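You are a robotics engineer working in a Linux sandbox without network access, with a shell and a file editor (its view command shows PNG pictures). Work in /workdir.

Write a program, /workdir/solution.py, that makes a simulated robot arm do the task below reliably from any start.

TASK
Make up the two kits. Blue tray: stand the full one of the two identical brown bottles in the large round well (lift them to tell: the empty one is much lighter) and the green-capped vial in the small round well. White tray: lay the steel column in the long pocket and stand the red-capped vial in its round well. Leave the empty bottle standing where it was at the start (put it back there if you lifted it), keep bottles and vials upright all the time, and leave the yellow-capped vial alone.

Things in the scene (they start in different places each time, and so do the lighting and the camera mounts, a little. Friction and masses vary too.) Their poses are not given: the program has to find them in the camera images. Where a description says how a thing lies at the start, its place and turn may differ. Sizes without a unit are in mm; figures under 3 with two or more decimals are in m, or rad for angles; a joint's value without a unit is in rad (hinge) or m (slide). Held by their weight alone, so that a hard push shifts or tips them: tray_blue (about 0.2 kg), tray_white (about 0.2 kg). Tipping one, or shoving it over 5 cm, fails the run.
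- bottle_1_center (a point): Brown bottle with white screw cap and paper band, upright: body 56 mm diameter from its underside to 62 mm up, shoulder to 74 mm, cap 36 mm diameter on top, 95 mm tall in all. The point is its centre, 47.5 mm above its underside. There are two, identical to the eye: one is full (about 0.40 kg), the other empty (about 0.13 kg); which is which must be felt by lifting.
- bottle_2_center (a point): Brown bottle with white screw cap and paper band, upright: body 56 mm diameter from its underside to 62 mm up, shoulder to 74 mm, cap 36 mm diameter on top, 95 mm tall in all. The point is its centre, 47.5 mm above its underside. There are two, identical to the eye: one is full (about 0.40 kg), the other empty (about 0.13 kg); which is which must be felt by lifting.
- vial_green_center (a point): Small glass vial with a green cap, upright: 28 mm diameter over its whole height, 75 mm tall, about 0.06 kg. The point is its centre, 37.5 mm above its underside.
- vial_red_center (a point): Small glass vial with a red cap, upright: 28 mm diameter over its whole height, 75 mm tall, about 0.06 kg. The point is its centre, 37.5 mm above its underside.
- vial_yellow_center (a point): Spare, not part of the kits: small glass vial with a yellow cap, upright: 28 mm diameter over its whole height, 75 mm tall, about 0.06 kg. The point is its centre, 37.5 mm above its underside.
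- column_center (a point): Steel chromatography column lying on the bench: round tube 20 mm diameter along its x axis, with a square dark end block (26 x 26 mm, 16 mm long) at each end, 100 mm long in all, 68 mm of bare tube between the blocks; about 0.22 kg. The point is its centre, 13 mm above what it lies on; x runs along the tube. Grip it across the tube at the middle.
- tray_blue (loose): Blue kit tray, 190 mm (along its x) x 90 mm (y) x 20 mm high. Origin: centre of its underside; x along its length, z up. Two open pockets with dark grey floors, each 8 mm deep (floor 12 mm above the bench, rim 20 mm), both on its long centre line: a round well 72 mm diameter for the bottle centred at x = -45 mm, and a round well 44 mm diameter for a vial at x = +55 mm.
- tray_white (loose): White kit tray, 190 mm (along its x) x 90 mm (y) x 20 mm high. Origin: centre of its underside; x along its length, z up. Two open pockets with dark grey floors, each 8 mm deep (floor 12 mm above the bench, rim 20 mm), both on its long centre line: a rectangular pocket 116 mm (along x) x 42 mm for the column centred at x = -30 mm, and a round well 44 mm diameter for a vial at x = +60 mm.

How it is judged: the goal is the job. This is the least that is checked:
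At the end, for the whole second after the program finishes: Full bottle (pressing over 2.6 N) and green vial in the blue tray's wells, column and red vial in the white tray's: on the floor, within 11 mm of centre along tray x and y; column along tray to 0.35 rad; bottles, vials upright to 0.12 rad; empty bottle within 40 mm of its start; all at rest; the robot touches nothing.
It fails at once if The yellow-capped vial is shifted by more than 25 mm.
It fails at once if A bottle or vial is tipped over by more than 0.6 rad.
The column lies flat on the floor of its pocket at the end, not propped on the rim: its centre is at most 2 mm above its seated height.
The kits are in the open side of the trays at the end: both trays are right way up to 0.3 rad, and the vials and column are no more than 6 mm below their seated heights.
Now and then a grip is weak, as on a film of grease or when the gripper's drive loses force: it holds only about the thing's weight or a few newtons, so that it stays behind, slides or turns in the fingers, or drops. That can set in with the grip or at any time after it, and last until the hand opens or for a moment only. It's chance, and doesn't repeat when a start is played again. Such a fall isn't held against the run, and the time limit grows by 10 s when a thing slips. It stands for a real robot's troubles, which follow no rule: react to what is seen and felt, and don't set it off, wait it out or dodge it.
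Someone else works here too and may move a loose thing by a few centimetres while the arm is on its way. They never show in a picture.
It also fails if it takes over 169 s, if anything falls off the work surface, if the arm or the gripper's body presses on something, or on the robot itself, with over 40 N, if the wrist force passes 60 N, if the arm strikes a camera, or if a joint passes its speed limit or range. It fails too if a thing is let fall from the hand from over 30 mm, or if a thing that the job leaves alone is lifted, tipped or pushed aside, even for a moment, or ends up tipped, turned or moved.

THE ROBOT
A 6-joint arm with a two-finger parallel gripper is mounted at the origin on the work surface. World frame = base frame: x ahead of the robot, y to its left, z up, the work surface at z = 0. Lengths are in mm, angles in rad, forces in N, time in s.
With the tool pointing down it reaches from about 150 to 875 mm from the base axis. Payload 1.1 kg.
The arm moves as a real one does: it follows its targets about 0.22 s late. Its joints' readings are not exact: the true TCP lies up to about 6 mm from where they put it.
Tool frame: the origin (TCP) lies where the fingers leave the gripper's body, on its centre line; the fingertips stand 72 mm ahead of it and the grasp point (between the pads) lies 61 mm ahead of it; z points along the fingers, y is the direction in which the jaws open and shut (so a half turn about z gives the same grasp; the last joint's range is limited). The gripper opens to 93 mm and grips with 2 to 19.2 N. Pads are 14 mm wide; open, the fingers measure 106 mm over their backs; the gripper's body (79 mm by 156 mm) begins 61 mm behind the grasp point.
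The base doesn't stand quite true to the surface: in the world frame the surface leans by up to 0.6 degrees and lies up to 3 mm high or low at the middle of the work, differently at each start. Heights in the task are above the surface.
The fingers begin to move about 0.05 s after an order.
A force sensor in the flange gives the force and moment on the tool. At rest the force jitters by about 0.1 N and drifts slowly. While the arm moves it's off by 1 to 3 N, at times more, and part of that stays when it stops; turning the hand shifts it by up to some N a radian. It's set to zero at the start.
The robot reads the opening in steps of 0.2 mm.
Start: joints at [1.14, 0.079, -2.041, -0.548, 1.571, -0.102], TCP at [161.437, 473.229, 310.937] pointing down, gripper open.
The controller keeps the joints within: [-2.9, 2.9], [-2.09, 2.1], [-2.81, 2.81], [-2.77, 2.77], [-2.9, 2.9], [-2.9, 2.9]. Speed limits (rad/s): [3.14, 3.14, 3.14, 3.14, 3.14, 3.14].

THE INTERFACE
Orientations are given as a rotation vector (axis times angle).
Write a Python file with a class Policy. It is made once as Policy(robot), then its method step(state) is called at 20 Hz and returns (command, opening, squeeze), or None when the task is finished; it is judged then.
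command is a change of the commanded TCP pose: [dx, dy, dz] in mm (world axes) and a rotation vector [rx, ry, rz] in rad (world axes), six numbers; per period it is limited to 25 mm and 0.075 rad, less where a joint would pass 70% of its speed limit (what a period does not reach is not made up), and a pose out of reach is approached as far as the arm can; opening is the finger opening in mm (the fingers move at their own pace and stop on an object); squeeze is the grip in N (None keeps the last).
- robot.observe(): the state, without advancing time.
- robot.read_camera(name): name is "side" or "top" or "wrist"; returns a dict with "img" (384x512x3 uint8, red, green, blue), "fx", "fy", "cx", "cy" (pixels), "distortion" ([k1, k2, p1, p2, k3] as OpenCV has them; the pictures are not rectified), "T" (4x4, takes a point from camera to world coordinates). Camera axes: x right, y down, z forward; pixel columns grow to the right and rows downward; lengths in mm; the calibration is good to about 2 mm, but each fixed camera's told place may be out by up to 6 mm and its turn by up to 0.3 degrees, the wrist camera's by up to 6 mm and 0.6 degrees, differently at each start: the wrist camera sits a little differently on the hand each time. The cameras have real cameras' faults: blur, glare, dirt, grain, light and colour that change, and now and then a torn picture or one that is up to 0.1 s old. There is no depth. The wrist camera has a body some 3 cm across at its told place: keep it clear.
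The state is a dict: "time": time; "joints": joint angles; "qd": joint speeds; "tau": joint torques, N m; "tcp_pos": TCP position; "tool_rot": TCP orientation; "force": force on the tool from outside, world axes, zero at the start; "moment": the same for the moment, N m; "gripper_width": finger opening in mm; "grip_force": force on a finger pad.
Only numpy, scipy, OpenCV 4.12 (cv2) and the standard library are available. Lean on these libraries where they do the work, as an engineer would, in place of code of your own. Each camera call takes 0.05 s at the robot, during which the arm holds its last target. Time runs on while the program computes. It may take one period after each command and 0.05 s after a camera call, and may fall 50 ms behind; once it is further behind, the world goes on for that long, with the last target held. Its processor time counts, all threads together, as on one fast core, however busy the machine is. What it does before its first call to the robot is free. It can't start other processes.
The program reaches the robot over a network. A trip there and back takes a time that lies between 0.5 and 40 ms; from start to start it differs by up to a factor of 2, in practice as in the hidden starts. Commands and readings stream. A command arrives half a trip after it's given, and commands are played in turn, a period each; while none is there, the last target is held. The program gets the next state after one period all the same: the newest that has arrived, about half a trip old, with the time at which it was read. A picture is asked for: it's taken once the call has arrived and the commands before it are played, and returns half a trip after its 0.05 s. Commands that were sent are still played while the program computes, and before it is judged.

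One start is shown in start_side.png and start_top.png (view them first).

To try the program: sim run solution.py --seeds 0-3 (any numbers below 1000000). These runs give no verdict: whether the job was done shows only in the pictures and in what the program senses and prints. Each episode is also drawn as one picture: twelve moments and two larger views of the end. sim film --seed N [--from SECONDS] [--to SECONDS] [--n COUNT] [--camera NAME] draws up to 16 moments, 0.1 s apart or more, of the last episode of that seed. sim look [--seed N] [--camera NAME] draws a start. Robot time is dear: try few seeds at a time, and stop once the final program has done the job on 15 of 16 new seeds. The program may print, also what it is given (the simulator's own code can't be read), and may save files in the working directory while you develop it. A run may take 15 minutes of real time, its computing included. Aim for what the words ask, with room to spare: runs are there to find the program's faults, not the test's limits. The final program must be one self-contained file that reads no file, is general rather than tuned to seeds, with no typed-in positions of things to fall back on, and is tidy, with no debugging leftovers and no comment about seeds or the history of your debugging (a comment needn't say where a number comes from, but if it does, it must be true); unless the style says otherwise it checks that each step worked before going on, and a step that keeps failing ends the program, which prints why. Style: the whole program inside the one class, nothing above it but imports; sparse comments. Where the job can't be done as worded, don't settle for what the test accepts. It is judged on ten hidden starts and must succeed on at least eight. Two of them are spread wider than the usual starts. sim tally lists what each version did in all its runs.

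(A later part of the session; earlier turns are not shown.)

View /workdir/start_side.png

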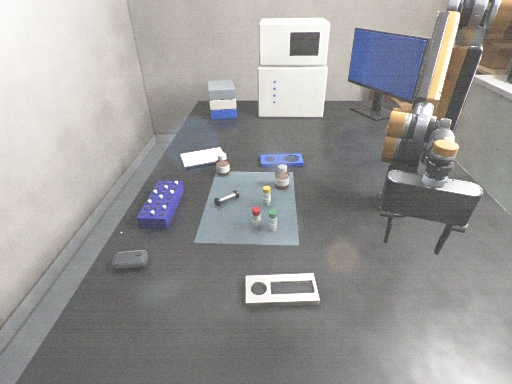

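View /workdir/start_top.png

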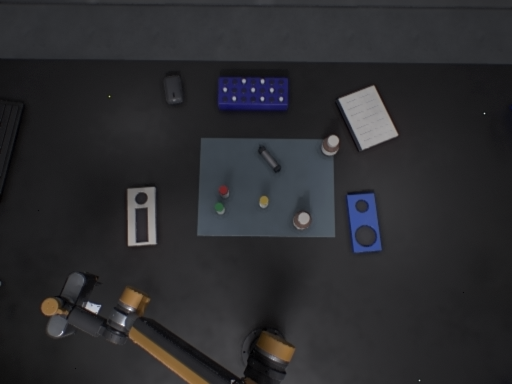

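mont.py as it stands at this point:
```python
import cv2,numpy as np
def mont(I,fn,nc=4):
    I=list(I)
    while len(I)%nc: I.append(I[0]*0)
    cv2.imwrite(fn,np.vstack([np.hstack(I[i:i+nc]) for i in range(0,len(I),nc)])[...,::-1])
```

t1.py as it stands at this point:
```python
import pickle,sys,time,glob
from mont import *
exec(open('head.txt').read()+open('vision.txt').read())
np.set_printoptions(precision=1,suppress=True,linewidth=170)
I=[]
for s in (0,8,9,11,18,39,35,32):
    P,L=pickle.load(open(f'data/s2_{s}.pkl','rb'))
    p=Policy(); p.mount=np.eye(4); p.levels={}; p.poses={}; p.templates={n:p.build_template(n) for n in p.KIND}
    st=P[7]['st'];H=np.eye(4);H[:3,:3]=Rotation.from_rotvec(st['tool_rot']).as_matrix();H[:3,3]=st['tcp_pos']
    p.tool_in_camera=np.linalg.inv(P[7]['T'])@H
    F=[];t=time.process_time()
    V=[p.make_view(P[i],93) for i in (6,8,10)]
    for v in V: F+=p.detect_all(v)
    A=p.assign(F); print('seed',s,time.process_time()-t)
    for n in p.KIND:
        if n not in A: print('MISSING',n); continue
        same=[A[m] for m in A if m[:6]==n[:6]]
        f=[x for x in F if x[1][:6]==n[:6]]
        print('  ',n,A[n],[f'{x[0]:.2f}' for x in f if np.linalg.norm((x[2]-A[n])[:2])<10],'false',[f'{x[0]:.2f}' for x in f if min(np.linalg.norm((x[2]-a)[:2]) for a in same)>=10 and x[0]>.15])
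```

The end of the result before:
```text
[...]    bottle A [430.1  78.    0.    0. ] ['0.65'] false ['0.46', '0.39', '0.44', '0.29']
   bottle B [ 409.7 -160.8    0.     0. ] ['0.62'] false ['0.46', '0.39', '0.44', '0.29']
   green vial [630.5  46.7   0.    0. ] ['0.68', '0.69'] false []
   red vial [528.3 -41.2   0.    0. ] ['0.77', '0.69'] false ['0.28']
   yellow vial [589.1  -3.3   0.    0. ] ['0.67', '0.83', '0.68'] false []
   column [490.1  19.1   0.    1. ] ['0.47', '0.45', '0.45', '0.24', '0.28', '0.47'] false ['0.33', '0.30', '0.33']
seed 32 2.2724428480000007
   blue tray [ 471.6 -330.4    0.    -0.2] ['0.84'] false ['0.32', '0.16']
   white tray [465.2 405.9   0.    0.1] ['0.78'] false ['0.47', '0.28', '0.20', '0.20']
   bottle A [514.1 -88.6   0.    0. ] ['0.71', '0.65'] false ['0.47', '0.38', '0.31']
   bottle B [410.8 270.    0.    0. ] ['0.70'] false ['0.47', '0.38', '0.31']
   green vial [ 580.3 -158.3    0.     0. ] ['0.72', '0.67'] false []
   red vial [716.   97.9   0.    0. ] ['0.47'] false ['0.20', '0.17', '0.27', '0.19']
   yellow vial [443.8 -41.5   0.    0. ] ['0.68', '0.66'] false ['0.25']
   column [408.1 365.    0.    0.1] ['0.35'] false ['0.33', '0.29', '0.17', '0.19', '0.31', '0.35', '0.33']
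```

```bash
cd /workdir; cat > t2.py <<'E'
import pickle,sys,time,glob
from mont import *
exec(open('head.txt').read()+open('vision.txt').read())
np.set_printoptions(precision=1,suppress=True,linewidth=170)
def draw(p,n,pose,v,txt='',sz=400):
    e,_=p.outline(n,pose,v); px=p.project(p.place(e[:,:3],pose),v)
    c=(px.max(0)+px.min(0))/2; k=sz/(np.ptp(px,axis=0).max()*1.3)
    M=np.array([[k,0,sz/2-k*c[0]],[0,k,sz/2-k*c[1]]])
    im=cv2.warpAffine(v['img'].astype(np.uint8),M,(sz,sz),flags=cv2.INTER_CUBIC)
    for q in (px-c)*k+sz/2: cv2.circle(im,tuple(np.rint(q).astype(int)),1,(255,0,0),-1)
    cv2.putText(im,txt,(4,14),0,.5,(255,0,255),1); return im
I=[]
for f,i,g in [('s2_18',8,(470,60)),('s2_8',6,(428,0)),('s2_8',10,(428,0)),('s2_9',8,(681,19)),('s2_11',8,(531,-105)),('s2_35',8,(490,19)),('p1_232594',14,(412,-77)),('p1_222684',8,(500,-30)),('p1_232594',6,(412,-77)),('s2_0',8,(412,-77))]:
    P,L=pickle.load(open(f'data/{f}.pkl','rb'))
    p=Policy(); p.mount=np.eye(4); p.levels={}; p.poses={}; p.templates={n:p.build_template(n) for n in p.KIND}
    st=P[7]['st'];H=np.eye(4);H[:3,:3]=Rotation.from_rotvec(st['tool_rot']).as_matrix();H[:3,3]=st['tcp_pos']
    p.tool_in_camera=np.linalg.inv(P[7]['T'])@H
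    v=p.make_view(P[i],93)
    c=p.candidates('column',v,np.r_[g,0],(55,55),np.arange(0,np.pi,.1),1.5)
    s,pose=max((p.refine('column',x,v,True) for x in c),key=lambda r:r[0])
    I.append(draw(p,'column',pose,v,f'{s:.2f} {pose}'))
mont(I,'m.png',5)
E
python3 t2.py
```

View /workdir/m.png

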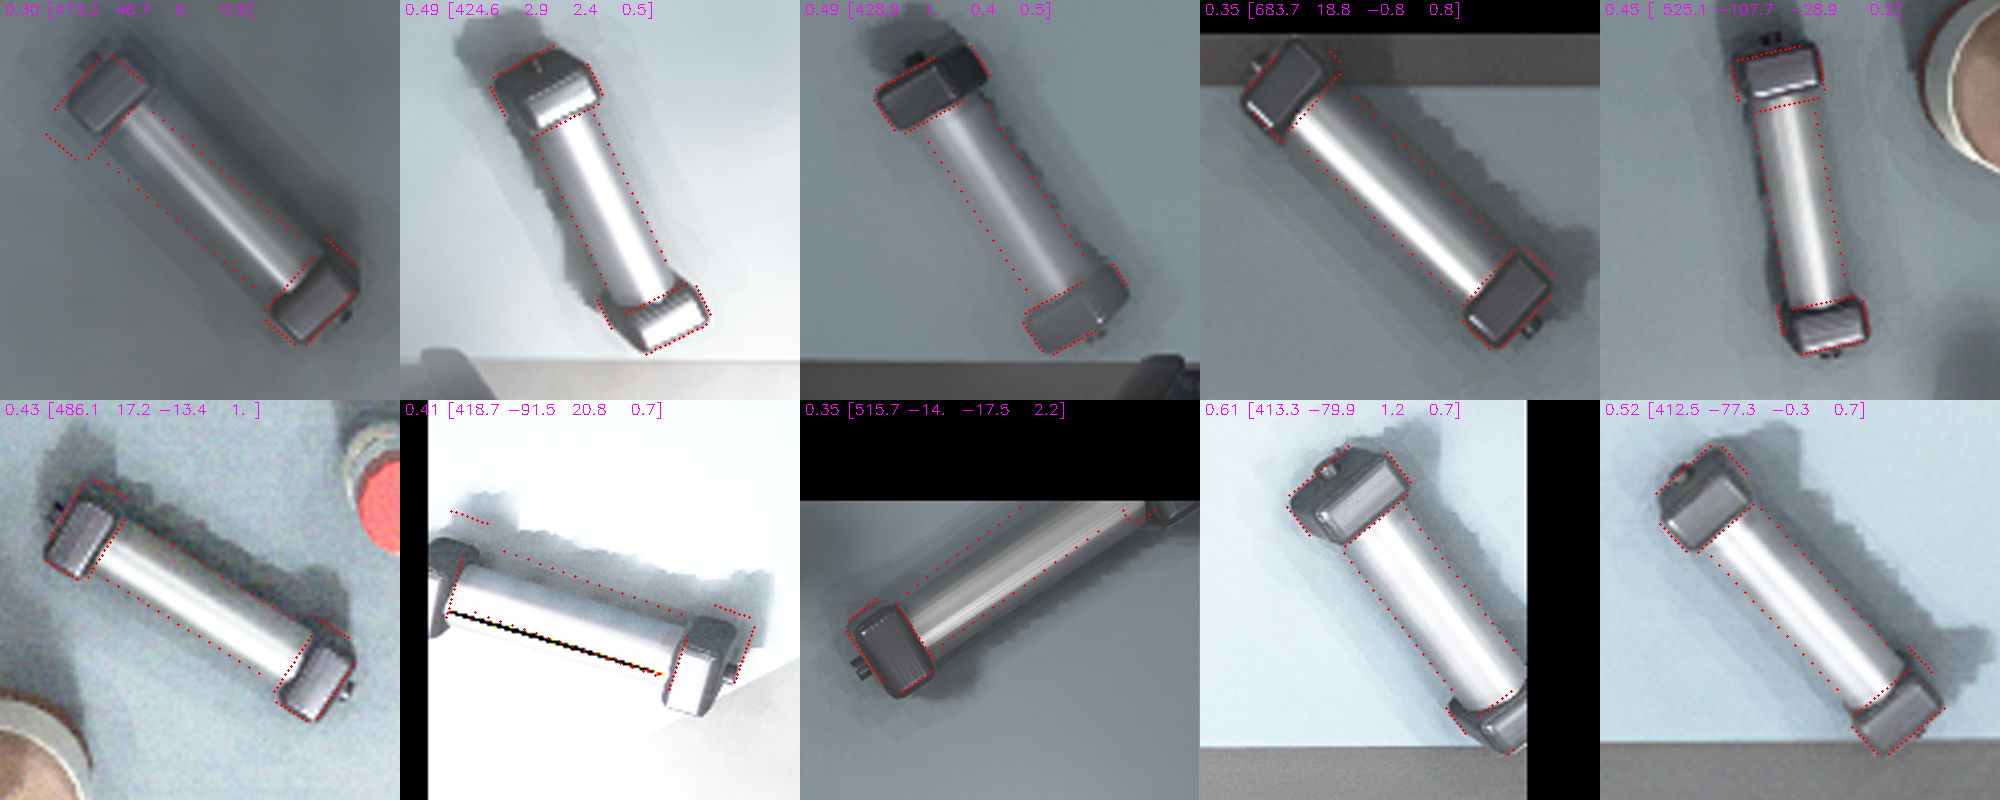

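```bash
cd /workdir; python3 - <<'E'
s=open('vision.txt').read()
s=s.replace("""        field = np.dstack([xx - yy, 2 * xy]) / (size * (size + 6))[..., None]
""","""        grain = np.clip(2.5 * np.median(np.append(size[::4, ::4][size[::4, ::4] > 0.01], 1)), 2, 8)
        field = np.dstack([xx - yy, 2 * xy]) / (size * (size + float(grain)))[..., None]
""")
s=s.replace("""        return np.sum(self.sample(view["edges"], pixels) * doubled) / len(edges)
""","""        agreement = np.sum(self.sample(view["edges"], pixels) * doubled, axis=1)
        lengthwise, crosswise = np.maximum(agreement @ edges[:, 3:5] ** 2 / (np.sum(edges[:, 3:5] ** 2, 0) + 0.1), 0)
        return np.sqrt(lengthwise * crosswise)
""")
s=s.replace("""            tube = [(x, 10 * s, 16, 0, s, 0) for s in (-1, 1) for x in np.linspace(-28, 28, 18)]
""","""            tube = [(x, y, 16, 0, 1, 0) for y in (-10, -6, -2, 2, 6, 10) for x in np.linspace(-26, 26, 8)]
""")
s=s.replace("""        if kind == "column":
            return 1.0
""","""        if kind == "column":
            grey = view["img"].mean(axis=2)
            tube, *ends = (self.sample(grey, self.project(self.place(self.box(x, (-10, 10), (20, 20), 3), pose), view))
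                           for x in ((-25, 25), (-50, -34), (34, 50)))
            shine = np.percentile(tube, 85) - max(np.percentile(end, 30) for end in ends)
            return np.clip(0.7 + shine / 100, 0.7, 1)
""")
open('vision.txt','w').write(s)
E
OMP_NUM_THREADS=1 python3 t1.py | grep -E "seed|column|bottle B|MISS"
cat > init.txt <<'E'
    def __init__(self, robot):
        self.templates = {name: self.build_template(name) for name in self.KIND}
        self.robot = robot
        self.state = robot.observe()
        rest = np.eye(4)
        rest[:3, :3], rest[:3, 3] = Rotation.from_rotvec(self.state["tool_rot"]).as_matrix(), self.state["tcp_pos"]
        self.tool_in_camera = np.linalg.inv(robot.read_camera("wrist")["T"]) @ rest
        self.mount = np.eye(4)
        self.hand = self.reading()
        self.opening = self.OPEN
        self.poses, self.levels, self.homes, self.weights = {}, {}, {}, {}
        self.forces = []
        self.held = None
        self.program = self.run()

    def step(self, state):
        self.state = state
        self.forces = self.forces[-9:] + [state["force"]]
        try:
            command = next(self.program, None)
        except self.Failure as reason:
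            print("Stopped:", reason)
            return None
        return None if command is None else (command, self.opening, self.SQUEEZE)

    def report(self, text):
        print(f"{self.state['time']:5.1f} s: {text}")

E
cat > motion.txt <<'E'
    # ------------------------------------------------------------------ motion

    def reading(self):
        turn = Rotation.from_rotvec(self.state["tool_rot"])
        yaw, _, roll = turn.as_euler("ZYX")
        return np.r_[self.state["tcp_pos"] + turn.apply([0, 0, self.GRASP]), yaw, self.wrap(roll - np.pi)]

    def force(self, samples):
        return np.mean(self.forces[-samples:], axis=0)

    def command(self, hand):
        old, new = self.tool_frame(self.hand), self.tool_frame(hand)
        self.hand = np.array(hand, float)
        return np.r_[(new - old)[:3, 3], Rotation.from_matrix(new[:3, :3] @ old[:3, :3].T).as_rotvec()]

    def wait(self, periods):
        for _ in range(periods):
            yield np.zeros(6)

    def settle(self, speed=5.0):
        yield from self.wait(4)
        for _ in range(20):
            before = self.reading()
            yield from self.wait(1)
            change = self.reading() - before
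            if np.linalg.norm(np.r_[change[:3], 100 * self.wrap(change[3:])]) < speed * self.DT:
                return

    def ramp(self, duration, ease):
        """Progress per period of a move that would take `duration` at its top speed."""
        ease = min(ease, max(np.sqrt(ease * duration), 0.1))
        periods = int(np.ceil((max(duration, ease) + ease) / self.DT))
        t = (np.arange(periods) + 0.5) * self.DT
        speed = np.minimum(np.minimum(t, t[::-1]), ease)
        return np.cumsum(speed) / speed.sum()

    def at_height(self, z):
        return np.r_[self.hand[:2], z, self.hand[3:]]

    def move(self, goal, speed=380.0, limit=np.inf):
        """Straight move; backs off and returns False if the force changes by more than limit."""
        start, rest = self.hand, self.force(3)
        way = goal - start
        for share in self.ramp(max(np.linalg.norm(way[:3]) / speed, np.linalg.norm(way[3:]) / 1.25), 0.3):
            if np.linalg.norm(self.force(2) - rest) > limit:
                yield self.command(self.at_height(min(self.reading()[2] + 3, self.hand[2] + 20)))
                yield from self.settle()
                return False
            yield self.command(start + share * way)
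        return True

    def travel(self, goal):
        """Moves the empty hand above everything on the bench."""
        if self.hand[2] < self.TRAVEL_Z - 1:
            yield from self.move(self.at_height(self.TRAVEL_Z), 250)
        yield from self.move(np.array(goal, float))
        yield from self.settle()

    def set_jaws(self, opening, rate=50.0):
        for self.opening in np.linspace(self.opening, opening, int(abs(opening - self.opening) / rate / self.DT) + 2)[1:]:
            yield np.zeros(6)
        yield from self.wait(3)

    def reachable_yaws(self, xy, yaws):
        bearing = np.arctan2(xy[1], xy[0]) - 0.1
        return [bearing + turn for turn in self.wrap(np.asarray(yaws) - bearing) if abs(turn) < 2.0]

    # ------------------------------------------------------------- the scene

    def snap(self):
        hidden = []
        if self.held:
            hidden = [self.place(self.solid(self.held["name"], 4), self.load_pose(self.reading()))]
        return self.make_view(self.robot.read_camera("wrist"), self.state["gripper_width"], hidden)

    def locate(self, name, view, reach=55.0, least=0.3):
        """Finds a known thing near where it was last seen and stores its pose."""
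        old = self.poses[name].copy()
        tray = name in self.TRAYS
        old[2] = self.floor(old) if tray else self.support(old)
        best = self.refine(name, old, view)
        if best[0] < 0.62:
            turns = [0] if self.KIND[name] in self.RINGS else np.arange(-6, 7) * (0.05 if tray else 0.1)
            for pose in self.candidates(name, view, old, (reach, reach), old[3] + np.array(turns), 3.0 if tray else 1.5):
                best = max(best, self.refine(name, pose, view), key=lambda fit: fit[0])
        score, pose = best
        if not tray and abs(self.support(pose) - pose[2]) > 4:
            eye, top = view["T"][:3, 3], pose[:3] + (0, 0, self.HULL[self.KIND[name]][3])
            pose = pose + np.r_[(eye - top) * (self.support(pose) - pose[2]) / (eye - top)[2], 0]
            score, pose = self.refine(name, pose, view)
        if score >= least:
            self.poses[name] = pose
        return score >= least

    def refresh(self, view, skip=()):
        """Updates the other things in the picture, in case someone has moved them."""
        for name, pose in list(self.poses.items()):
            if name not in skip and self.outline(name, pose, view)[1] > 0.6:
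                self.locate(name, view, least=0.45 if name == "column" else 0.55)

    def survey(self):
        """Scans the bench in front of the arm, in further rows if something is still missing."""
        found = []
        for row, x in enumerate((600, 470, 720)):
            for y in np.array([290, 0, -290]) * (-1) ** row:
                yield from self.travel((x, y, self.SURVEY_Z - 70 * row, 0, 0))
                found += self.detect_all(self.snap())
            poses = self.assign(found, lenient=row > 0)
            if len(poses) == len(self.KIND):
                self.poses = poses
                return
        raise self.Failure("could not find: " + ", ".join(set(self.KIND) - set(poses)))

    def face(self, name, yaw=0.0, roll=0.0, distance=170.0):
        """Centres a thing in the wrist picture."""
        hand = np.r_[self.poses[name][:2], self.RIM, yaw, roll]
        hand[:3] -= self.tool_frame(hand)[:3, :3] @ (45 - distance / 4, 0, distance)
        yield from self.travel(hand)

    def view_tray(self, tray, *angles):
        for _ in range(3):
            yield from self.face(tray, *angles)
            view = self.snap()
            if self.locate(tray, view):
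                return view
        raise self.Failure(f"lost sight of the {tray}")

    def calibrate(self):
        """Finds how the camera sits on the hand from several views of a tray, then the bench's height."""
        near, far = sorted(self.TRAYS, key=lambda t: np.linalg.norm((self.poses[t] - self.hand[:4])[:2]))
        bearing = np.arctan2(self.poses[near][1], self.poses[near][0])
        stances = [(bearing + 0.9, 0.0), (bearing + 0.2, 0.35), (bearing - 0.7, 0.0), (bearing, -0.35)]
        for _ in range(3):
            views, poses = [], []
            for stance in stances:
                views.append((yield from self.view_tray(near, *stance)))
                poses.append(self.refine(near, self.poses[near], views[-1], fit_height=True)[1])
            if self.fit_mount(near, views, poses):
                break
            self.report("the calibration views disagree; taking them again")
        else:
            raise self.Failure("could not calibrate the wrist camera")
        view = yield from self.view_tray(far)
        self.poses[far] = self.refine(far, self.poses[far], view, fit_height=True)[1]
        self.levels[far] = self.poses[far][:3]

    def fit_mount(self, tray, views, poses):
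        def mount(x):
            frame = np.eye(4)
            frame[:3, :3], frame[:3, 3] = Rotation.from_rotvec(x[3:6] / 500).as_matrix(), x[:3]
            return frame

        def misfits(x):
            return np.concatenate([self.misfit(e, x[6:], dict(v, T=v["told"] @ mount(x)), *m)
                                   for v, e, m in zip(views, edges, matches)])

        edges = [self.outline(tray, p, v)[0] for p, v in zip(poses, views)]
        matches = [self.match_edges(e, p, v, 3) for e, p, v in zip(edges, poses, views)]
        fit = least_squares(lambda x: np.r_[misfits(x), np.tile(0.1 * x[:6], 20)], np.r_[np.zeros(6), poses[-1]],
                            loss="soft_l1", x_scale="jac", max_nfev=40)
        if np.percentile(np.abs(misfits(fit.x)), 85) > 2.5 or np.abs(fit.x[:3]).max() > 12:
            return False
        self.mount, self.poses[tray], self.levels[tray] = mount(fit.x), fit.x[6:], fit.x[6:9]
        return True

E
```

```text
seed 0 2.785230534
   bottle B [507.3  91.2   0.    0. ] ['0.50', '0.65'] false ['0.45', '0.33', '0.53', '0.41', '0.26']
   column [412.6 -77.4   0.    0.7] ['0.55', '0.47', '0.46'] false ['0.16', '0.25', '0.24', '0.24']
seed 8 2.7388480160000004
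   bottle B [ 424.6 -168.8    0.     0. ] ['0.78'] false ['0.41', '0.45', '0.35', '0.51']
   column [428.7   1.2   0.    0.5] ['0.44', '0.44', '0.44', '0.59'] false ['0.30', '0.23', '0.30', '0.26']
seed 9 2.6968041250000008
   bottle B [ 672.1 -180.5    0.     0. ] ['0.77', '0.78'] false ['0.45', '0.41']
   column [681.3  19.2   0.    0.8] ['0.45', '0.39', '0.38'] false ['0.37', '0.19', '0.34', '0.21']
seed 11 2.6579344460000005
   bottle B [ 404.7 -189.4    0.     0. ] ['0.72'] false ['0.39', '0.24']
   column [ 531.3 -105.     0.     0.2] ['0.36', '0.38', '0.56'] false ['0.35', '0.35', '0.25', '0.22']
seed 18 2.6178794960000005
   bottle B [539.6 252.9   0.    0. ] ['0.80', '0.68'] false ['0.38']
   column [474.2  40.8   0.    0.8] ['0.53', '0.00', '0.43', '0.42', '0.38'] false ['0.22']
seed 39 2.6194330909999994
   bottle B [440.5 -67.8   0.    0. ] ['0.79', '0.56'] false ['0.39', '0.41', '0.41']
   column [416.9 123.    0.    0.6] ['0.60', '0.36', '0.49'] false ['0.32', '0.21', '0.24', '0.19']
seed 35 2.60984006
   bottle B [ 409.7 -160.8    0.     0. ] ['0.58'] false ['0.44', '0.37', '0.41', '0.28']
   column [490.1  19.1   0.    1. ] ['0.44', '0.41', '0.40', '0.19', '0.26', '0.43'] false []
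seed 32 2.712794173999999
   bottle B [410.8 270.    0.    0. ] ['0.78'] false ['0.53', '0.38', '0.30']
   column [712.5  -7.1   0.    2. ] ['0.36', '0.36', '0.32'] false ['0.21', '0.22', '0.19']
```

```bash
cd /workdir; python3 - <<'E'
s=open('vision.txt').read()
a=s.index("    def assign")
s=s[:a]+'''    def assign(self, found, lenient):
        """Gives each name its best detection that does not lie on another thing."""
        poses = {}
        for score, name, pose in sorted(found, key=lambda f: (f[1] not in self.TRAYS, f[1] not in self.HUE, -f[0])):
            if name in poses and name == self.BOTTLES[0]:
                name = self.BOTTLES[1]
            least = {"column": 0.33, "vial": 0.4}.get(self.KIND[name], 0.55) * (0.75 if lenient else 1)
            clear = all(self.outside(self.local(pose[:3], p), *self.HULL[self.KIND[n]][:3]) > 12 for n, p in poses.items())
            if score > least and clear and name not in poses:
                poses[name] = pose
        return poses

'''
a=s.index("    def make_view"); b=s.index("    def image_edges")
s=s[:a]+'''    def make_view(self, picture, width):
        """Corrects the camera's pose and masks the fingers."""
        view = dict(picture, told=picture["T"], T=picture["T"] @ self.mount, img=picture["img"].astype(np.float32))
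        view["free"] = np.pad(np.ones(np.subtract(view["img"].shape[:2], 8), np.float32), 4)
        view["edges"] = self.edge_field(view["img"], 0.5)
        tool = picture["T"] @ self.tool_in_camera
        fingers = [self.box((-11, 11), (s * (width / 2 - 2), s * (width / 2 + 11)), (0, 74)) for s in (-1, 1)]
        return self.masked(view, [f @ tool[:3, :3].T + tool[:3, 3] for f in fingers])

    def masked(self, view, solids):
        free = view["free"].copy()
        for solid in solids:
            cv2.fillConvexPoly(free, cv2.convexHull(self.project(solid, view).astype(np.int32)), 0)
        return dict(view, free=free)

'''+s[b:]
s=s.replace('''    # ------------------------------------------------------------- edge models
''','''    def solid(self, name, margin=0):
        """Points round the bottom and the top of a thing."""
        hx, hy, radius, top = self.HULL[self.KIND[name]]
        shape = (0, 0, radius + margin) if radius else (hx + margin, hy + margin, 0)
        return np.vstack([self.contour(0, *shape, z)[::4, :3] for z in (0, top)])

    def hand_points(self, opening, roll, spacing):
        """Points on the gripper, relative to the grasp point and the hand's yaw."""
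        points = [self.box((-40, 40), (-78, 78), (0, 0), spacing), self.box((-40, 40), (-78, 78), (-40, -40), 40)]
        points += [self.box((-8, 8), (y, y), (0, self.GRASP + self.TIP), spacing) for y in (opening / 2 + 9, -opening / 2 - 9)]
        frame = self.tool_frame(np.array([0, 0, 0, 0, roll]))
        return np.vstack(points) @ frame[:3, :3].T + frame[:3, 3]

    def clearance(self, points, skip, upward=2.0):
        """Least gap between each set of points and the things; a gap above a thing counts `upward` times."""
        least = np.full(points.shape[:-2], np.inf)
        for name, pose in self.poses.items():
            if name not in skip:
                p = self.local(points, pose)
                *shape, top = self.HULL[self.KIND[name]]
                beside = self.outside(p, *shape)
                for inset, height in ((0, 74), (10, top)) if name in self.BOTTLES else ((0, top),):
                    least = np.minimum(least, np.maximum(beside + inset, upward * (p[..., 2] - height)).min(axis=-1))
        return least

    # ------------------------------------------------------------- edge models
''')
open('vision.txt','w').write(s)
s=open('motion.txt').read()
a=s.index("    def snap"); b=s.index("    def refresh")
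s=s[:a]+'''    def snap(self):
        return self.make_view(self.robot.read_camera("wrist"), self.state["gripper_width"])

    def locate(self, name, view, reach=55.0, least=0.3):
        """Finds a known thing near where it was last seen and stores its pose."""
        old = self.poses[name].copy()
        tray = name in self.TRAYS
        old[2] = self.floor(old) if tray else self.support(old)
        if tray or name == "column":
            view = self.masked(view, [self.place(self.solid(n, 2), p) for n, p in self.poses.items()
                                      if n != name and n not in self.TRAYS])
        best = self.refine(name, old, view)
        if best[0] < 0.7:
            turns = [0] if self.KIND[name] in self.RINGS else np.arange(-7, 8) * 0.05 if tray else np.arange(-16, 16) * 0.1
            for pose in self.candidates(name, view, old, (reach, reach), old[3] + np.array(turns), 3.0 if tray else 1.5):
                best = max(best, self.refine(name, pose, view), key=lambda fit: fit[0])
        score, pose = best
        if not tray and abs(self.support(pose) - pose[2]) > 4:
            ray = view["T"][:3, 3] - pose[:3] - (0, 0, self.HULL[self.KIND[name]][3])
            score, pose = self.refine(name, pose + np.r_[ray * (self.support(pose) - pose[2]) / ray[2], 0], view)
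        if score >= least:
            self.poses[name] = pose
        return score if score >= least else 0.0

'''+s[b:]
s=s.replace("least=0.45 if name == \"column\" else 0.55","least=0.45 if name == \"column\" else 0.6")
s+='''    def inspect(self, name):
        """Looks for a thing from above, from higher up if it is not where it was."""
        yaw = min(self.reachable_yaws(self.poses[name], self.hand[3] * np.array([1, 0.5, 0])), key=lambda a: abs(a - self.hand[3]))
        for distance, roll in ((170, 0), (300, 0.2), (420, -0.2)):
            yield from self.face(name, yaw, roll, distance)
            view = self.snap()
            self.refresh(view, [name])
            if self.locate(name, view, reach=distance / 3):
                return
        raise self.Failure(f"lost sight of the {name}; it may have fallen over")

'''
open('motion.txt','w').write(s)
E
cat > task.txt <<'E'
    # ---------------------------------------------------------------- planning

    def grip_geometry(self, name, roll):
        """Grasp point relative to the thing, in the hand's yaw frame, and the opening to come in with."""
        width, height = self.GRIP[self.KIND[name]]
        if name != "column":
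            return np.array([0, 0, height]), width + 20
        back = 2.5 + 11 * abs(roll)  # a leaning hand grips nearer its tips, to keep the lower one off the bench
        return np.array([0, -back * np.sin(roll), height + back * np.cos(roll)]), width + 20 - 33 * abs(roll)

    def best_hand(self, name, pose, roll, opening, preferred):
        """Hand pose round a thing at `pose` that keeps clear of the rest: (merit, gap, hand)."""
        offset = self.grip_geometry(name, roll)[0]
        points = self.hand_points(opening, roll, 8) + offset
        yaws = pose[3] + np.array([0, np.pi]) if name == "column" else preferred + np.arange(24) * np.pi / 12
        skip = [name, *self.TRAYS] if self.tray_distance(pose[:3]) < 0 else [name]
        options = [(-np.inf, -np.inf, None)]
        for yaw in self.reachable_yaws(pose, yaws):
            frame = np.r_[pose[:3], yaw]
            gap = self.clearance(self.place(points, frame), skip)
            options.append((min(gap, 16) - 1.5 * abs(yaw - preferred), gap, np.r_[self.place(offset, frame), yaw, roll]))
        return max(options, key=lambda option: option[0])

    def plan_grasp(self, name, target):
        """Chooses a grasp with room both here and at the target: (gap, hand, opening)."""
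        pose, width = self.poses[name], self.GRIP[self.KIND[name]][0]
        way = target[:2] - pose[:2]
        # Jaws along the way of travel: the pads then push the load rather than drag it.
        preferred = np.clip(np.arctan(-way[0] / (way[1] + np.copysign(30, way[1]))), -0.6, 0.6)
        plans = []
        for roll in (0, 0.12, -0.12, 0.22, -0.22, 0.32, -0.32) if name == "column" else (0,):
            for opening in {self.grip_geometry(name, roll)[1], width + 10}:
                _, here, hand = self.best_hand(name, pose, roll, opening, preferred)
                gap = min(here, self.best_hand(name, target, roll, width + 12, hand[3])[1])
                plans.append((min(gap, 12) - 15 * abs(roll) + 0.1 * opening, gap, hand, opening))
        return max(plans, key=lambda plan: plan[0])[1:]

    def plan_path(self, goal):
        """A low, smooth path round the other things for the hand and its load."""
        name, start = self.held["name"], self.hand
        rng = np.random.default_rng(0)
        t = np.linspace(0, 1, 28)[:, None]
        length = np.linalg.norm((goal - start)[:2])
        load = self.solid(name) - self.held["offset"]
        points = np.vstack([self.hand_points(self.state["gripper_width"], start[4], 27), load[:len(load) // 2]])
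        radius = np.linalg.norm(load[:, :2], axis=1).max()
        for count, spread in ((1, 0), (80, 0.3 * length + 20), (300, 0.5 * length + 150)):
            paths = np.repeat((start + t * (goal - start))[None], count, axis=0)
            bends = rng.normal(0, spread, (2, count, 1, 2)) * rng.uniform(0.1, 1, (count, 1, 1))
            paths[..., :2] += 3 * t * (1 - t) * ((1 - t) * bends[0] + t * bends[1])
            begin = rng.uniform(0, 0.6, (count, 1)) * (count > 1)
            paths[..., 3] = start[3] + (goal - start)[3] * np.clip((t.T - begin) / np.minimum(0.6, 0.9 - begin), 0, 1)
            high = (self.tray_distance(paths[..., :3]) < radius + 25) | (name == "column")
            high = uniform_filter1d(maximum_filter1d(high.astype(float), 5, mode="nearest"), 5, mode="nearest")
            floors = self.floor(start) + t.T * (self.floor(goal) - self.floor(start))
            paths[..., 2] = floors + self.LOW + (self.HIGH - self.LOW) * high + self.held["offset"][2]
            turned = np.exp(1j * paths[..., 3:4]) * (points[:, 0] + 1j * points[:, 1])
            swept = np.stack([turned.real, turned.imag, np.broadcast_to(points[:, 2], turned.shape)], -1)
            gaps = self.clearance(swept + paths[..., None, :3], [name], upward=7.0)
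            lengths = np.linalg.norm(np.diff(paths[..., :2], axis=1), axis=2).sum(axis=1)
            # Stay within the ground that the known things span; beyond it there may be anything.
            known = np.array([p[:2] for p in (start, goal, *self.homes.values())])
            stray = np.maximum(paths[..., :2] - known.max(0) - 25, known.min(0) - 90 - paths[..., :2]).max(axis=(1, 2))
            crowding = np.maximum(45 - gaps, 0)
            cost = lengths + 0.5 * crowding.max(axis=1) ** 2 + 6 * crowding.mean(axis=1) + 20 * np.maximum(stray, 0)
            best = cost.argmin()
            if gaps[best].min() > (45 if count == 1 else min(28, gaps[best, [0, -1]].min() - 2)):
                break
        if gaps[best].min() < min(6, gaps[best, [0, -1]].min() - 2):
            self.report("no way round at bench level; going over the top")
            paths[best, :, 2] = floors + 120 + self.held["offset"][2]
        return paths[best]

    # ---------------------------------------------------------------- handling

    def load_pose(self, hand):
        return np.r_[self.place(-self.held["offset"], hand), hand[3]]

    def load_profile(self):
        """Colour changes up the near side of the held bottle or vial, per half millimetre."""
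        picture = self.robot.read_camera("wrist")
        view = dict(picture, T=self.tool_frame(np.zeros(5)) @ np.linalg.inv(self.tool_in_camera) @ self.mount)
        radius = self.HULL[self.KIND[self.held["name"]]][2]
        angle, z = np.meshgrid(np.linspace(-0.4, 0.4, 15), np.arange(-3, 74, 0.5))
        strip = np.dstack([radius * np.cos(angle), radius * np.sin(angle), z]) - self.held["offset"]
        pixels = np.clip(self.project(strip, view), 0, np.subtract(picture["img"].shape[1::-1], 1))
        colours = self.sample(picture["img"].astype(np.float32), pixels).mean(axis=1)
        change = np.linalg.norm(colours[2:] - colours[:-2], axis=1)
        return uniform_filter1d(change / (change + 15), 3)

    def has_slid(self):
        """Compares the load's look with that at the grip; only two pictures in a row count."""
        if self.held["name"] == "column":
            return False
        for _ in range(2):
            match = cv2.matchTemplate(np.pad(self.load_profile(), 30, "median")[None], self.held["profile"][None],
                                      cv2.TM_CCOEFF_NORMED)[0]
            if abs(match.argmax() - 30) <= 5 and match.max() > 0.45:
                return False
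        return True

    def grip_is_firm(self):
        width = self.GRIP[self.KIND[self.held["name"]]][0]
        return abs(self.state["gripper_width"] - width) < 3.5 and self.state["grip_force"] > 0.4 * self.SQUEEZE

    def approach(self, name, target):
        """Brings the open jaws round a thing, looking again on the way down."""
        for height in (self.TRAVEL_Z, self.HULL[self.KIND[name]][3] + 25 + 30 * (name == "column")):
            for _ in range(3):
                before = self.poses[name]
                gap, hand, opening = self.plan_grasp(name, target())
                if height == self.TRAVEL_Z:
                    self.opening = self.OPEN
                    yield from self.travel(np.r_[hand[:2], height, hand[3:]])
                elif gap < 1:
                    return False
                else:
                    yield from self.move(np.r_[hand[:2], before[2] + height, hand[3:]], 200)
                    yield from self.settle()
                view = self.snap()
                if not self.locate(name, view):
                    return False
                if height == self.TRAVEL_Z:
                    self.refresh(view, [name])
                if np.linalg.norm((self.poses[name] - before) * (1, 1, 0, 40)) < 12:
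                    break
                if height != self.TRAVEL_Z:
                    return False
            gap, hand, self.opening = self.plan_grasp(name, target())
            yield from self.move(np.r_[hand[:2], self.hand[2], hand[3:]], 80)
        if gap < 1 or not (yield from self.move(hand, 90, limit=8)):
            return False
        yield from self.settle()
        return True

    def pick(self, name, target):
        """Grips a thing and lifts it clear; returns its weight."""
        width = self.GRIP[self.KIND[name]][0]
        for _ in range(4):
            if (yield from self.approach(name, target)):
                yield from self.set_jaws(width + 6)
                empty_hand = self.force(6)[2]
                yield from self.set_jaws(width - 4, 35)
                self.opening = 0.0
                yield from self.wait(4)
                here = self.reading()
                offset = -self.local(self.poses[name][:3], here)
                offset[1] = self.grip_geometry(name, self.hand[4])[0][1]
                self.held = {"name": name, "offset": offset}
                if self.grip_is_firm():
                    self.held["profile"] = self.load_profile()
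                    yield from self.move(self.at_height(self.hand[2] + self.LOW), 40)
                    yield from self.settle()
                    yield from self.wait(8 if name in self.BOTTLES else 0)
                    if self.grip_is_firm() and not self.has_slid():
                        return empty_hand - self.force(8)[2]
                    yield from self.lower()
                self.report(f"the {name} did not stay in the grip")
                yield from self.release()
            else:
                self.report(f"could not get the jaws round the {name}")
                yield from self.inspect(name)
        raise self.Failure(f"could not pick up the {name}")

    def follow(self, path):
        """Carries the load along a path; stops and returns False if it slips."""
        if abs(path[0, 2] - self.hand[2]) > 3:
            yield from self.move(path[0], 80)
        steps = np.diff(path, axis=0)
        times = np.r_[0, np.cumsum(np.maximum(np.linalg.norm(steps[:, :3], axis=1) / 150, np.abs(steps[:, 3]) / 1.1) + 1e-4)]
        radius = self.HULL[self.KIND[self.held["name"]]][2]
        for i, share in enumerate(self.ramp(times[-1], 0.4)):
            here = self.reading()
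            # Over the edge of a tray or well is no place to put anything down.
            committed = self.tray_distance(here[:3]) < radius + 10 and np.linalg.norm((path[-1] - here)[:2]) < 110
            if not committed and (not self.grip_is_firm() or i % 5 == 4 and self.has_slid()):
                yield self.command(np.r_[(here[:2] + self.hand[:2]) / 2, self.hand[2:]])
                yield from self.settle(20)
                return False
            yield self.command(np.array([np.interp(share * times[-1], times, axis) for axis in path.T]))
        yield from self.settle()
        return self.state["gripper_width"] > 0.5 * self.GRIP[self.KIND[self.held["name"]]][0]

    def lower(self):
        """Lowers the load until it bears; returns how far above the expected height that was."""
        seat = self.support(self.load_pose(self.hand)) + self.held["offset"][2]
        rest = self.force(4)[2]
        while self.hand[2] > seat - 5 and self.force(2)[2] - rest < 3.5:
            speed = np.clip(4 * (self.hand[2] - seat - 3), 10, 30 if self.hand[2] < seat + 30 else 100)
            yield self.command(self.at_height(self.hand[2] - speed * self.DT))
        touch = self.reading()[2]
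        yield self.command(self.at_height(max(self.hand[2], touch - 1.5)))
        yield from self.wait(4)
        return touch - seat

    def release(self):
        name = self.held["name"]
        self.poses[name], self.held = self.load_pose(self.reading()), None
        width = self.GRIP[self.KIND[name]][0]
        self.opening = self.state["gripper_width"] - 1
        yield from self.set_jaws(width + (7 if name == "column" else 12), 35)
        yield from self.move(self.at_height(self.TRAVEL_Z), 200)

    def carry(self, target, tray=None):
        """Takes the load to target() and lets go. Returns False if it had to be put down elsewhere."""
        name = self.held["name"]

        def goal():
            pose = target()
            hand = self.best_hand(name, pose, self.hand[4], self.state["gripper_width"] + 12, self.hand[3])[2]
            return np.r_[self.place(self.held["offset"], np.r_[pose[:2], self.floor(pose) + self.HIGH, hand[3]]), hand[3:]]

        arrived = False
        for _ in range(5):
            if np.linalg.norm((goal() - self.hand)[:2]) > 8 and not (yield from self.follow(self.plan_path(goal()))):
                self.report(f"the {name} slipped on the way")
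                break
            if tray:
                self.poses[name] = self.load_pose(self.reading())
                if not any(self.locate(tray, self.snap(), least=0.4) for _ in range(2)):
                    self.report(f"the {tray} does not show past the load; going by its last place")
            shift = goal() - self.reading()
            if np.linalg.norm(shift[:2]) > 10:
                continue
            yield from self.move(self.hand + shift * (1, 1, 0, name == "column", 0), 40)
            yield from self.wait(2)
            arrived = (yield from self.lower()) < 4.5 or not tray or self.has_slid()
            if arrived:
                break
            self.report(f"the {name} met the rim")
            yield from self.move(self.at_height(goal()[2]), 40)
            yield from self.settle()
        if not arrived:
            yield from self.lower()
        yield from self.release()
        return arrived

    # -------------------------------------------------------------------- task

    def pocket(self, slot):
        tray, cx = self.POCKET[slot][:2]
        return np.r_[self.place((cx, 0, self.SEAT), self.poses[tray]), self.poses[tray][3]]

    def is_at(self, name, target):
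        error = self.local(self.poses[name][:3], target)
        askew = name == "column" and abs(np.sin(self.poses[name][3] - target[3])) > 0.16
        return np.abs(error[:2]).max() < 8 and not askew

    def transfer(self, name, target, tray=None):
        for _ in range(4):
            if not self.held:
                yield from self.pick(name, target)
            if (yield from self.carry(target, tray)):
                yield from self.inspect(name)
                if self.is_at(name, target()):
                    self.report(f"{name} in place, {np.linalg.norm((self.poses[name] - target())[:2]):.1f} mm off centre")
                    return
                self.report(f"the {name} is not where it should be")
        raise self.Failure(f"could not put the {name} in its place")

    def fill(self, name, slot):
        yield from self.transfer(name, lambda: self.pocket(slot), self.POCKET[slot][0])

    def put_back(self, name):
        yield from self.transfer(name, lambda: self.homes[name])

    def take_full_bottle(self):
        """Weighs the bottles in turn and ends up holding the full one; returns (full, empty)."""
        name, other = sorted(self.BOTTLES, key=lambda b: np.linalg.norm((self.poses[b] - self.hand[:4])[:2]))
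        middle = (self.FULL_WEIGHT + self.EMPTY_WEIGHT) / 2
        for _ in range(4):
            weight = self.weights[name] = yield from self.pick(name, lambda: self.pocket("bottle"))
            self.report(f"{name} weighs {weight:.1f} N")
            if weight > middle + 0.5 or weight > max(middle - 0.3, self.weights.get(other, np.inf) + 1.2):
                return name, other
            yield from self.put_back(name)
            name, other = other, name
        raise self.Failure("could not tell the bottles apart by weight")

    def parking_place(self, name):
        """The nearest free spot for a bottle that is out of the way of the column and its pocket."""
        known = np.array([p[:2] for p in self.homes.values()])
        spots = self.box(*zip(known.min(0) - (50, 0), known.max(0)), (0, 0), 15)
        room = self.clearance(spots[:, None], [name]) - 65
        for pose in (self.poses["column"], self.pocket("column")):
            room = np.minimum(room, self.outside(self.local(spots, pose), 40, 78, 45))
        spot = spots[np.argmax(20 * np.minimum(room, 0) - np.linalg.norm(spots - self.poses[name][:3], axis=1))]
        return np.r_[spot[:2], self.floor(spot), 0]

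    def run(self):
        yield from self.survey()
        yield from self.calibrate()
        for name, pose in self.poses.items():
            pose[2] = self.floor(pose)
            self.homes[name] = pose.copy()
        full, empty = yield from self.take_full_bottle()
        jobs = {full: "bottle", "green vial": "green vial", "red vial": "red vial", "column": "column"}
        for name, slot in jobs.items():
            if name == "column" and self.plan_grasp(name, self.pocket(slot))[0] < 5:
                spot = self.parking_place(empty)
                if np.linalg.norm((spot - self.poses[empty])[:2]) > 15:
                    yield from self.transfer(empty, lambda: spot)
            yield from self.fill(name, slot)
        yield from self.inspect(empty)
        if np.linalg.norm((self.poses[empty] - self.homes[empty])[:2]) > 20:
            yield from self.put_back(empty)
        self.report("both kits are made up")
E
sed -i 's/"column": (20, 15.5)/"column": (20, 13)/; s/height of the grasp point above the underside/height above the underside at which it is gripped/' head.txt
cat head.txt init.txt vision.txt motion.txt task.txt > solution.py; mkdir -p old; mv *.txt t1.py t2.py probe*.py old/
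cat > devtail.py <<'E'


import pickle, time
np.set_printoptions(precision=1, suppress=True, linewidth=170)
Base = Policy
class Policy(Base):
    def __init__(self, robot):
        self.D = dict(log=[], pics=[], fits=[], txt=[], prof=[])
        me = self
        class W:
            def observe(s): return robot.observe()
            def read_camera(s, n):
                c = robot.read_camera(n); me.D['pics'].append(dict(c, t=me.state['time'], w=me.state['gripper_width'])); return c
        self.id = int(abs(robot.read_camera('top')['T'][0, 3]) * 1000)
        super().__init__(W())
    def note(self, s): self.D['txt'].append(f"{self.state['time']:6.2f} {s}")
    def report(self, s): self.note('** ' + s); super().report(s)
    def locate(self, name, view, *a, **k):
        old = self.poses[name].copy(); P = dict(self.poses); t = time.process_time(); r = super().locate(name, view, *a, **k)
        self.note(f"locate {name} {r:.2f} {self.poses[name]} d={self.poses[name]-old} {k} pic{len(self.D['pics'])-1} {time.process_time()-t:.2f}s")
        self.D['fits'].append((len(self.D['pics']) - 1, name, r, self.poses[name].copy(), self.mount.copy(), k, P, dict(self.levels)))
        return r
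    def fit_mount(self, t, v, p):
        r = super().fit_mount(t, v, p)
        self.note(f"mount {r} {self.mount[:3,3]} {np.degrees(Rotation.from_matrix(self.mount[:3,:3]).as_rotvec()).round(2).tolist()} {np.array(p)[:,:3].round(1).tolist()} {self.poses[t]}")
        return r
    def assign(self, f, lenient):
        r = super().assign(f, lenient)
        for n in r:
            own = max(x[0] for x in f if x[2] is r[n]); same = [r[m] for m in r if m[:6] == n[:6]]
            fl = max([0] + [x[0] for x in f if x[1][:6] == n[:6] and min(np.linalg.norm((x[2] - a)[:2]) for a in same) > 20])
            self.note(f"survey {n} {r[n]} {own:.2f} false {fl:.2f}")
        return r
    def load_profile(self):
        p = super().load_profile()
        if 'profile' in self.held:
            m = cv2.matchTemplate(np.pad(p, 30, "median")[None], self.held["profile"][None], cv2.TM_CCOEFF_NORMED)[0]
            self.note(f"prof {m.argmax()-30} {m.max():.2f} pic{len(self.D['pics'])-1}")
        else: self.note(f"gripped {self.held['name']} off {self.held['offset']} w {self.state['gripper_width']:.1f} f {self.state['grip_force']:.1f} hand {self.hand.round(2).tolist()} pic{len(self.D['pics'])-1}")
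        return p
    def lower(self, *a):
        r = yield from super().lower(*a); self.note(f"lower {r:.1f}"); return r
    def plan_grasp(self, n, t):
        r = super().plan_grasp(n, t); self.lastgap = r[0]; return r
    def approach(self, n, t):
        r = yield from super().approach(n, t); self.note(f"approach {n} {r} gap {self.lastgap:.1f}"); return r
    def plan_path(self, g):
        t = time.process_time(); r = super().plan_path(g)
        self.note(f"path {np.linalg.norm(np.diff(r[:,:2],axis=0),axis=1).sum():.0f} vs {np.linalg.norm((r[-1]-r[0])[:2]):.0f} {time.process_time()-t:.2f}s"); return r
    def step(self, st):
        try: r = super().step(st)
        except Exception:
            import traceback; print(traceback.format_exc()); r = None
        self.D['log'].append(dict(st, hand=self.hand.copy(), op=self.opening))
        if r is None or len(self.D['log']) % 20 == 0:
            with open(f'data/r_{self.id}.pkl', 'ab') as f: pickle.dump(dict(self.D, tic=self.tool_in_camera, pics=[p for p in self.D['pics'] if p]), f)
            if not hasattr(self, 'said'): self.said = print(f'ID {self.id}')
            self.D = dict(log=[], pics=[None] * len(self.D['pics']), fits=[], txt=[], prof=[])
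        return r
E
cat > go.sh <<'E'
#!/bin/bash
cd /workdir; rm -f data/r_*.pkl; cat solution.py devtail.py > dev.py; sim run dev.py --seeds $1 > out.txt
python3 - <<'P'
import re,os
for s,i in re.findall(r'^seed (\d+): (?:(?!^seed ).)*?ID (\d+)',open('out.txt').read(),re.S|re.M): os.replace(f'data/r_{i}.pkl',f'data/run{s}.pkl')
P
grep -v -E "drawn|ID |printed:" out.txt
E
chmod +x go.sh
cat > tools.py <<'E'
import pickle,sys,cv2,numpy as np
from mont import mont
from solution import Policy
np.set_printoptions(precision=1,suppress=True,linewidth=170)
def load(s):
    D=dict(log=[],pics=[],fits=[],txt=[])
    with open(f'data/run{s}.pkl','rb') as f:
        while 1:
            try: d=pickle.load(f)
            except EOFError: return D
            for k in ('log','pics','fits','txt'): D[k]+=d[k]
            D['tic']=d['tic']
def pol(D):
    p=Policy.__new__(Policy); p.mount=np.eye(4); p.levels={}; p.poses={}; p.held=None; p.templates={n:p.build_template(n) for n in p.KIND}; p.tool_in_camera=D['tic']; return p
def overlay(s,sel=None):
    D=load(s); p=pol(D); I={}
    for i,n,sc,pose,m,*_ in D['fits']:
        if sel and i not in sel: continue
        p.mount=m; c=D['pics'][i]; v=p.make_view(c,c['w']); im=I.setdefault(i,c['img'].copy())
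        px=p.project(p.place(p.outline(n,pose,v)[0][:,:3],pose),v)
        for q in px: cv2.circle(im,tuple(np.rint(q).astype(int)),1,(255,0,255),-1)
        if len(px): cv2.putText(im,f'{sc:.2f}',tuple(px.mean(0).astype(int)),0,.6,(255,0,0),2)
        cv2.putText(im,f"{i} t={c['t']:.1f}",(4,20),0,.7,(255,0,0),2)
    return list(I.values())
if __name__=='__main__':
    if sys.argv[1]=='txt': print('\n'.join(load(sys.argv[2])['txt']))
    if sys.argv[1]=='ov': mont([cv2.resize(i,(400,300),interpolation=cv2.INTER_AREA) for i in overlay(sys.argv[2])],'m.png',5)
    if sys.argv[1]=='log':
        for s in load(sys.argv[2])['log']:
            if float(sys.argv[3])<=s['time']<=float(sys.argv[4]): print(f"{s['time']:.2f}",s['tcp_pos']-(0,0,61),s['hand'][:3],s['force'],f"w {s['gripper_width']:.1f} op {s['op']:.1f} g {s['grip_force']:.1f}")
E
./go.sh 1; python3 tools.py txt 1; python3 tools.py ov 1
```

```text
seed 1: ran (93.72 s, 4.43 s of it while the program computed)
  peaks (forces smoothed over 0.04 s; joint_speed as a share of its limit): {'wrist_N': 10.39, 'joint_speed': 0.48}
     26.0 s: bottle B weighs 5.2 N
     35.7 s: bottle B in place, 0.4 mm off centre
     54.0 s: green vial in place, 0.5 mm off centre
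     59.5 s: the red vial did not stay in the grip
     75.2 s: red vial in place, 0.6 mm off centre
     90.2 s: column in place, 1.1 mm off centre
     92.3 s: both kits are made up
1 run
  8.34 survey blue tray [ 379.6 -295.     0.     0.4] 0.86 false 0.34
  8.34 survey white tray [591.9 314.8   0.   -0.1] 0.92 false 0.47
  8.34 survey yellow vial [473.3  42.9   0.    0. ] 0.73 false 0.00
  8.34 survey red vial [ 524.2 -108.1    0.     0. ] 0.73 false 0.10
  8.34 survey green vial [634.8 213.4   0.    0. ] 0.69 false 0.00
  8.34 survey bottle A [647.  -70.4   0.    0. ] 0.80 false 0.41
  8.34 survey bottle B [522.3 159.7   0.    0. ] 0.73 false 0.41
  8.34 survey column [566.2  81.8   0.    1.1] 0.51 false 0.24
 11.72 locate blue tray 0.66 [ 378.7 -297.3    0.     0.4] d=[-0.9 -2.3  0.   0. ] {} pic4 0.05s
 13.20 locate blue tray 0.60 [ 383.2 -294.6    0.     0.4] d=[ 4.5  2.7  0.  -0. ] {} pic5 0.05s
 14.87 locate blue tray 0.67 [ 387.9 -296.5    0.     0.4] d=[ 4.6 -1.8  0.  -0. ] {} pic6 0.04s
 16.34 locate blue tray 0.77 [ 384.1 -295.5    0.     0.4] d=[-3.7  1.   0.  -0. ] {} pic7 0.02s
 16.34 mount True [ 3.9 -2.3  3.8] [0.24, 0.26, -0.05] [[380.0, -297.1, 7.0], [383.1, -297.9, 8.2], [388.2, -298.5, 6.5], [385.4, -295.2, 4.0]] [ 383.4 -301.7    1.8    0.4]
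 18.86 locate white tray 0.90 [594.9 306.3   1.8  -0.1] d=[ 2.9 -8.5  1.8  0. ] {} pic8 0.05s
 20.33 locate bottle B 0.62 [525.4 151.2   2.1   0. ] d=[ 3.1 -8.5  0.   0. ] {} pic9 0.03s
 20.33 locate green vial 0.00 [634.8 213.4   2.2   0. ] d=[0. 0. 0. 0.] {'least': 0.6} pic9 0.02s
 20.33 locate column 0.00 [566.2  81.8   2.1   1.1] d=[0. 0. 0. 0.] {'least': 0.45} pic9 0.16s
 21.75 locate bottle B 0.54 [525.1 151.1   2.1   0. ] d=[-0.3 -0.1 -0.   0. ] {} pic10 0.03s
 23.52 approach bottle B True gap 41.4
 24.62 gripped bottle B off [ 0.2  0.  46.7] w 55.3 f 19.2 hand [525.14, 151.09, 48.14, -0.35, 0.0] pic11
 26.04 prof 0 0.98 pic12
 26.04 ** bottle B weighs 5.2 N
 26.04 path 559 vs 503 0.03s
 26.32 prof 0 0.98 pic13
 26.63 prof -1 0.97 pic14
 26.96 prof -1 0.97 pic15
 27.27 prof -1 0.97 pic16
 27.60 prof -1 0.97 pic17
 27.92 prof -1 0.97 pic18
 28.24 prof -1 0.96 pic19
 28.56 prof 0 0.98 pic20
 28.88 prof 0 0.97 pic21
 29.20 prof -1 0.95 pic22
 29.52 prof -1 0.96 pic23
 29.84 prof -1 0.95 pic24
 30.17 prof -1 0.95 pic25
 30.48 prof -1 0.93 pic26
 31.71 locate blue tray 0.76 [ 382.5 -301.5    1.8    0.4] d=[-0.9  0.2  0.  -0. ] {'least': 0.4} pic27 0.01s
 33.52 lower 2.0
 35.73 locate blue tray 0.85 [ 383.3 -301.8    1.8    0.4] d=[ 0.8 -0.3 -0.   0. ] {'least': 0.6} pic28 0.01s
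 35.73 locate bottle B 0.73 [ 341.3 -318.1   13.8   -0.4] d=[ 0.3  0.5 -1.6  0. ] {'reach': 56.666666666666664} pic28 0.01s
 35.73 ** bottle B in place, 0.4 mm off centre
 38.35 locate green vial 0.63 [638.4 204.9   2.2   0. ] d=[ 3.6 -8.6  0.   0. ] {} pic29 0.02s
 39.72 locate green vial 0.57 [638.3 204.4   2.2   0. ] d=[-0.1 -0.5 -0.   0. ] {} pic30 0.03s
 41.29 approach green vial True gap 20.0
 42.39 gripped green vial off [ 0.1  0.  44.7] w 27.3 f 19.2 hand [638.3, 204.4, 46.2, -0.38, 0.0] pic31
 43.36 prof 0 0.90 pic32
 43.36 path 637 vs 528 0.20s
 43.80 prof 0 0.91 pic33
 44.12 prof 0 0.89 pic34
 44.43 prof 0 0.88 pic35
 44.76 prof 0 0.88 pic36
 45.08 prof 0 0.89 pic37
 45.40 prof 0 0.89 pic38
 45.72 prof 0 0.90 pic39
 46.04 prof 0 0.90 pic40
 46.36 prof 0 0.90 pic41
 46.68 prof 0 0.89 pic42
 47.00 prof 0 0.90 pic43
 47.33 prof 0 0.90 pic44
 47.64 prof 0 0.89 pic45
 47.97 prof 0 0.88 pic46
 48.28 prof 0 0.92 pic47
 48.61 prof 0 0.94 pic48
 48.92 prof 0 0.92 pic49
 49.90 locate blue tray 0.77 [ 382.8 -301.3    1.8    0.4] d=[-0.5  0.5 -0.  -0. ] {'least': 0.4} pic50 0.01s
 51.72 lower 1.4
 53.97 locate blue tray 0.86 [ 383.7 -301.9    1.8    0.4] d=[ 0.9 -0.6  0.  -0. ] {'least': 0.6} pic51 0.01s
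 53.97 locate green vial 0.71 [ 434.8 -282.4   13.8   -0.4] d=[-0.4  0.8 -1.4  0. ] {'reach': 56.666666666666664} pic51 0.00s
 53.97 ** green vial in place, 0.5 mm off centre
 55.49 locate red vial 0.70 [ 526.7 -115.8    2.     0. ] d=[ 2.5 -7.7  0.   0. ] {} pic52 0.02s
 56.81 locate red vial 0.65 [ 526.5 -115.9    2.     0. ] d=[-0.2 -0.1 -0.   0. ] {} pic53 0.02s
 58.38 approach red vial True gap 45.3
 59.48 ** the red vial did not stay in the grip
 61.33 locate red vial 0.69 [ 526.9 -114.9    2.    -0.3] d=[0.3 0.5 0.  0. ] {} pic54 0.02s
 62.50 locate red vial 0.64 [ 526.7 -114.9    2.    -0.3] d=[-0.2 -0.   0.   0. ] {} pic55 0.02s
 64.08 approach red vial True gap 45.4
 65.17 gripped red vial off [ 0.1  0.  44.8] w 27.3 f 19.2 hand [526.68, -114.89, 45.96, -0.28, 0.0] pic56
 66.14 prof 0 0.92 pic57
 66.14 path 452 vs 436 0.03s
 66.42 prof 0 0.92 pic58
 66.73 prof 0 0.90 pic59
 67.06 prof 0 0.91 pic60
 67.38 prof 0 0.91 pic61
 67.70 prof 0 0.91 pic62
 68.02 prof 0 0.92 pic63
 68.34 prof 0 0.91 pic64
 68.66 prof 0 0.92 pic65
 68.98 prof 0 0.92 pic66
 69.30 prof 0 0.91 pic67
 69.62 prof 0 0.91 pic68
 69.94 prof 0 0.94 pic69
 70.92 locate white tray 0.64 [595.1 304.9   2.3  -0.1] d=[ 0.2 -1.4  0.   0. ] {'least': 0.4} pic70 0.06s
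 72.93 lower -0.5
 75.18 locate white tray 0.83 [595.7 306.1   2.3  -0.1] d=[ 0.6  1.2 -0.  -0. ] {'least': 0.6} pic71 0.01s
 75.18 locate red vial 0.69 [655.8 302.3  14.3  -0.3] d=[0.2 0.6 0.6 0. ] {'reach': 56.666666666666664} pic71 0.02s
 75.18 ** red vial in place, 0.6 mm off centre
 77.25 locate column 0.44 [569.5  73.5   2.1   1. ] d=[ 3.3 -8.3  0.  -0. ] {} pic72 0.18s
 78.95 locate column 0.45 [569.2  73.4   2.1   1. ] d=[-0.4 -0.1 -0.  -0. ] {} pic73 0.17s
 80.77 approach column True gap 21.4
 81.87 gripped column off [ 0.6 -0.  16.2] w 19.4 f 19.2 hand [569.16, 73.41, 17.6, 1.03, 0.0] pic74
 82.79 path 237 vs 235 0.03s
 85.99 locate white tray 0.77 [595.2 305.7   2.3  -0.1] d=[-0.5 -0.3  0.   0. ] {'least': 0.4} pic75 0.01s
 87.91 lower 0.2
 90.16 locate white tray 0.92 [595.6 306.6   2.3  -0.1] d=[ 0.4  0.9 -0.  -0. ] {'least': 0.6} pic76 0.01s
 90.16 locate red vial 0.76 [654.6 303.   14.3  -0.3] d=[-1.1  0.8  0.   0. ] {'least': 0.6} pic76 0.01s
 90.16 locate column 0.50 [565.3 309.9  14.3  -0. ] d=[-0.7  1.1 -0.1  0. ] {'reach': 56.666666666666664} pic76 0.17s
 90.16 ** column in place, 1.1 mm off centre
 92.34 locate bottle A 0.64 [649.3 -77.8   2.    0. ] d=[ 2.4 -7.4  0.   0. ] {'reach': 56.666666666666664} pic77 0.02s
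 92.34 ** both kits are made up
```

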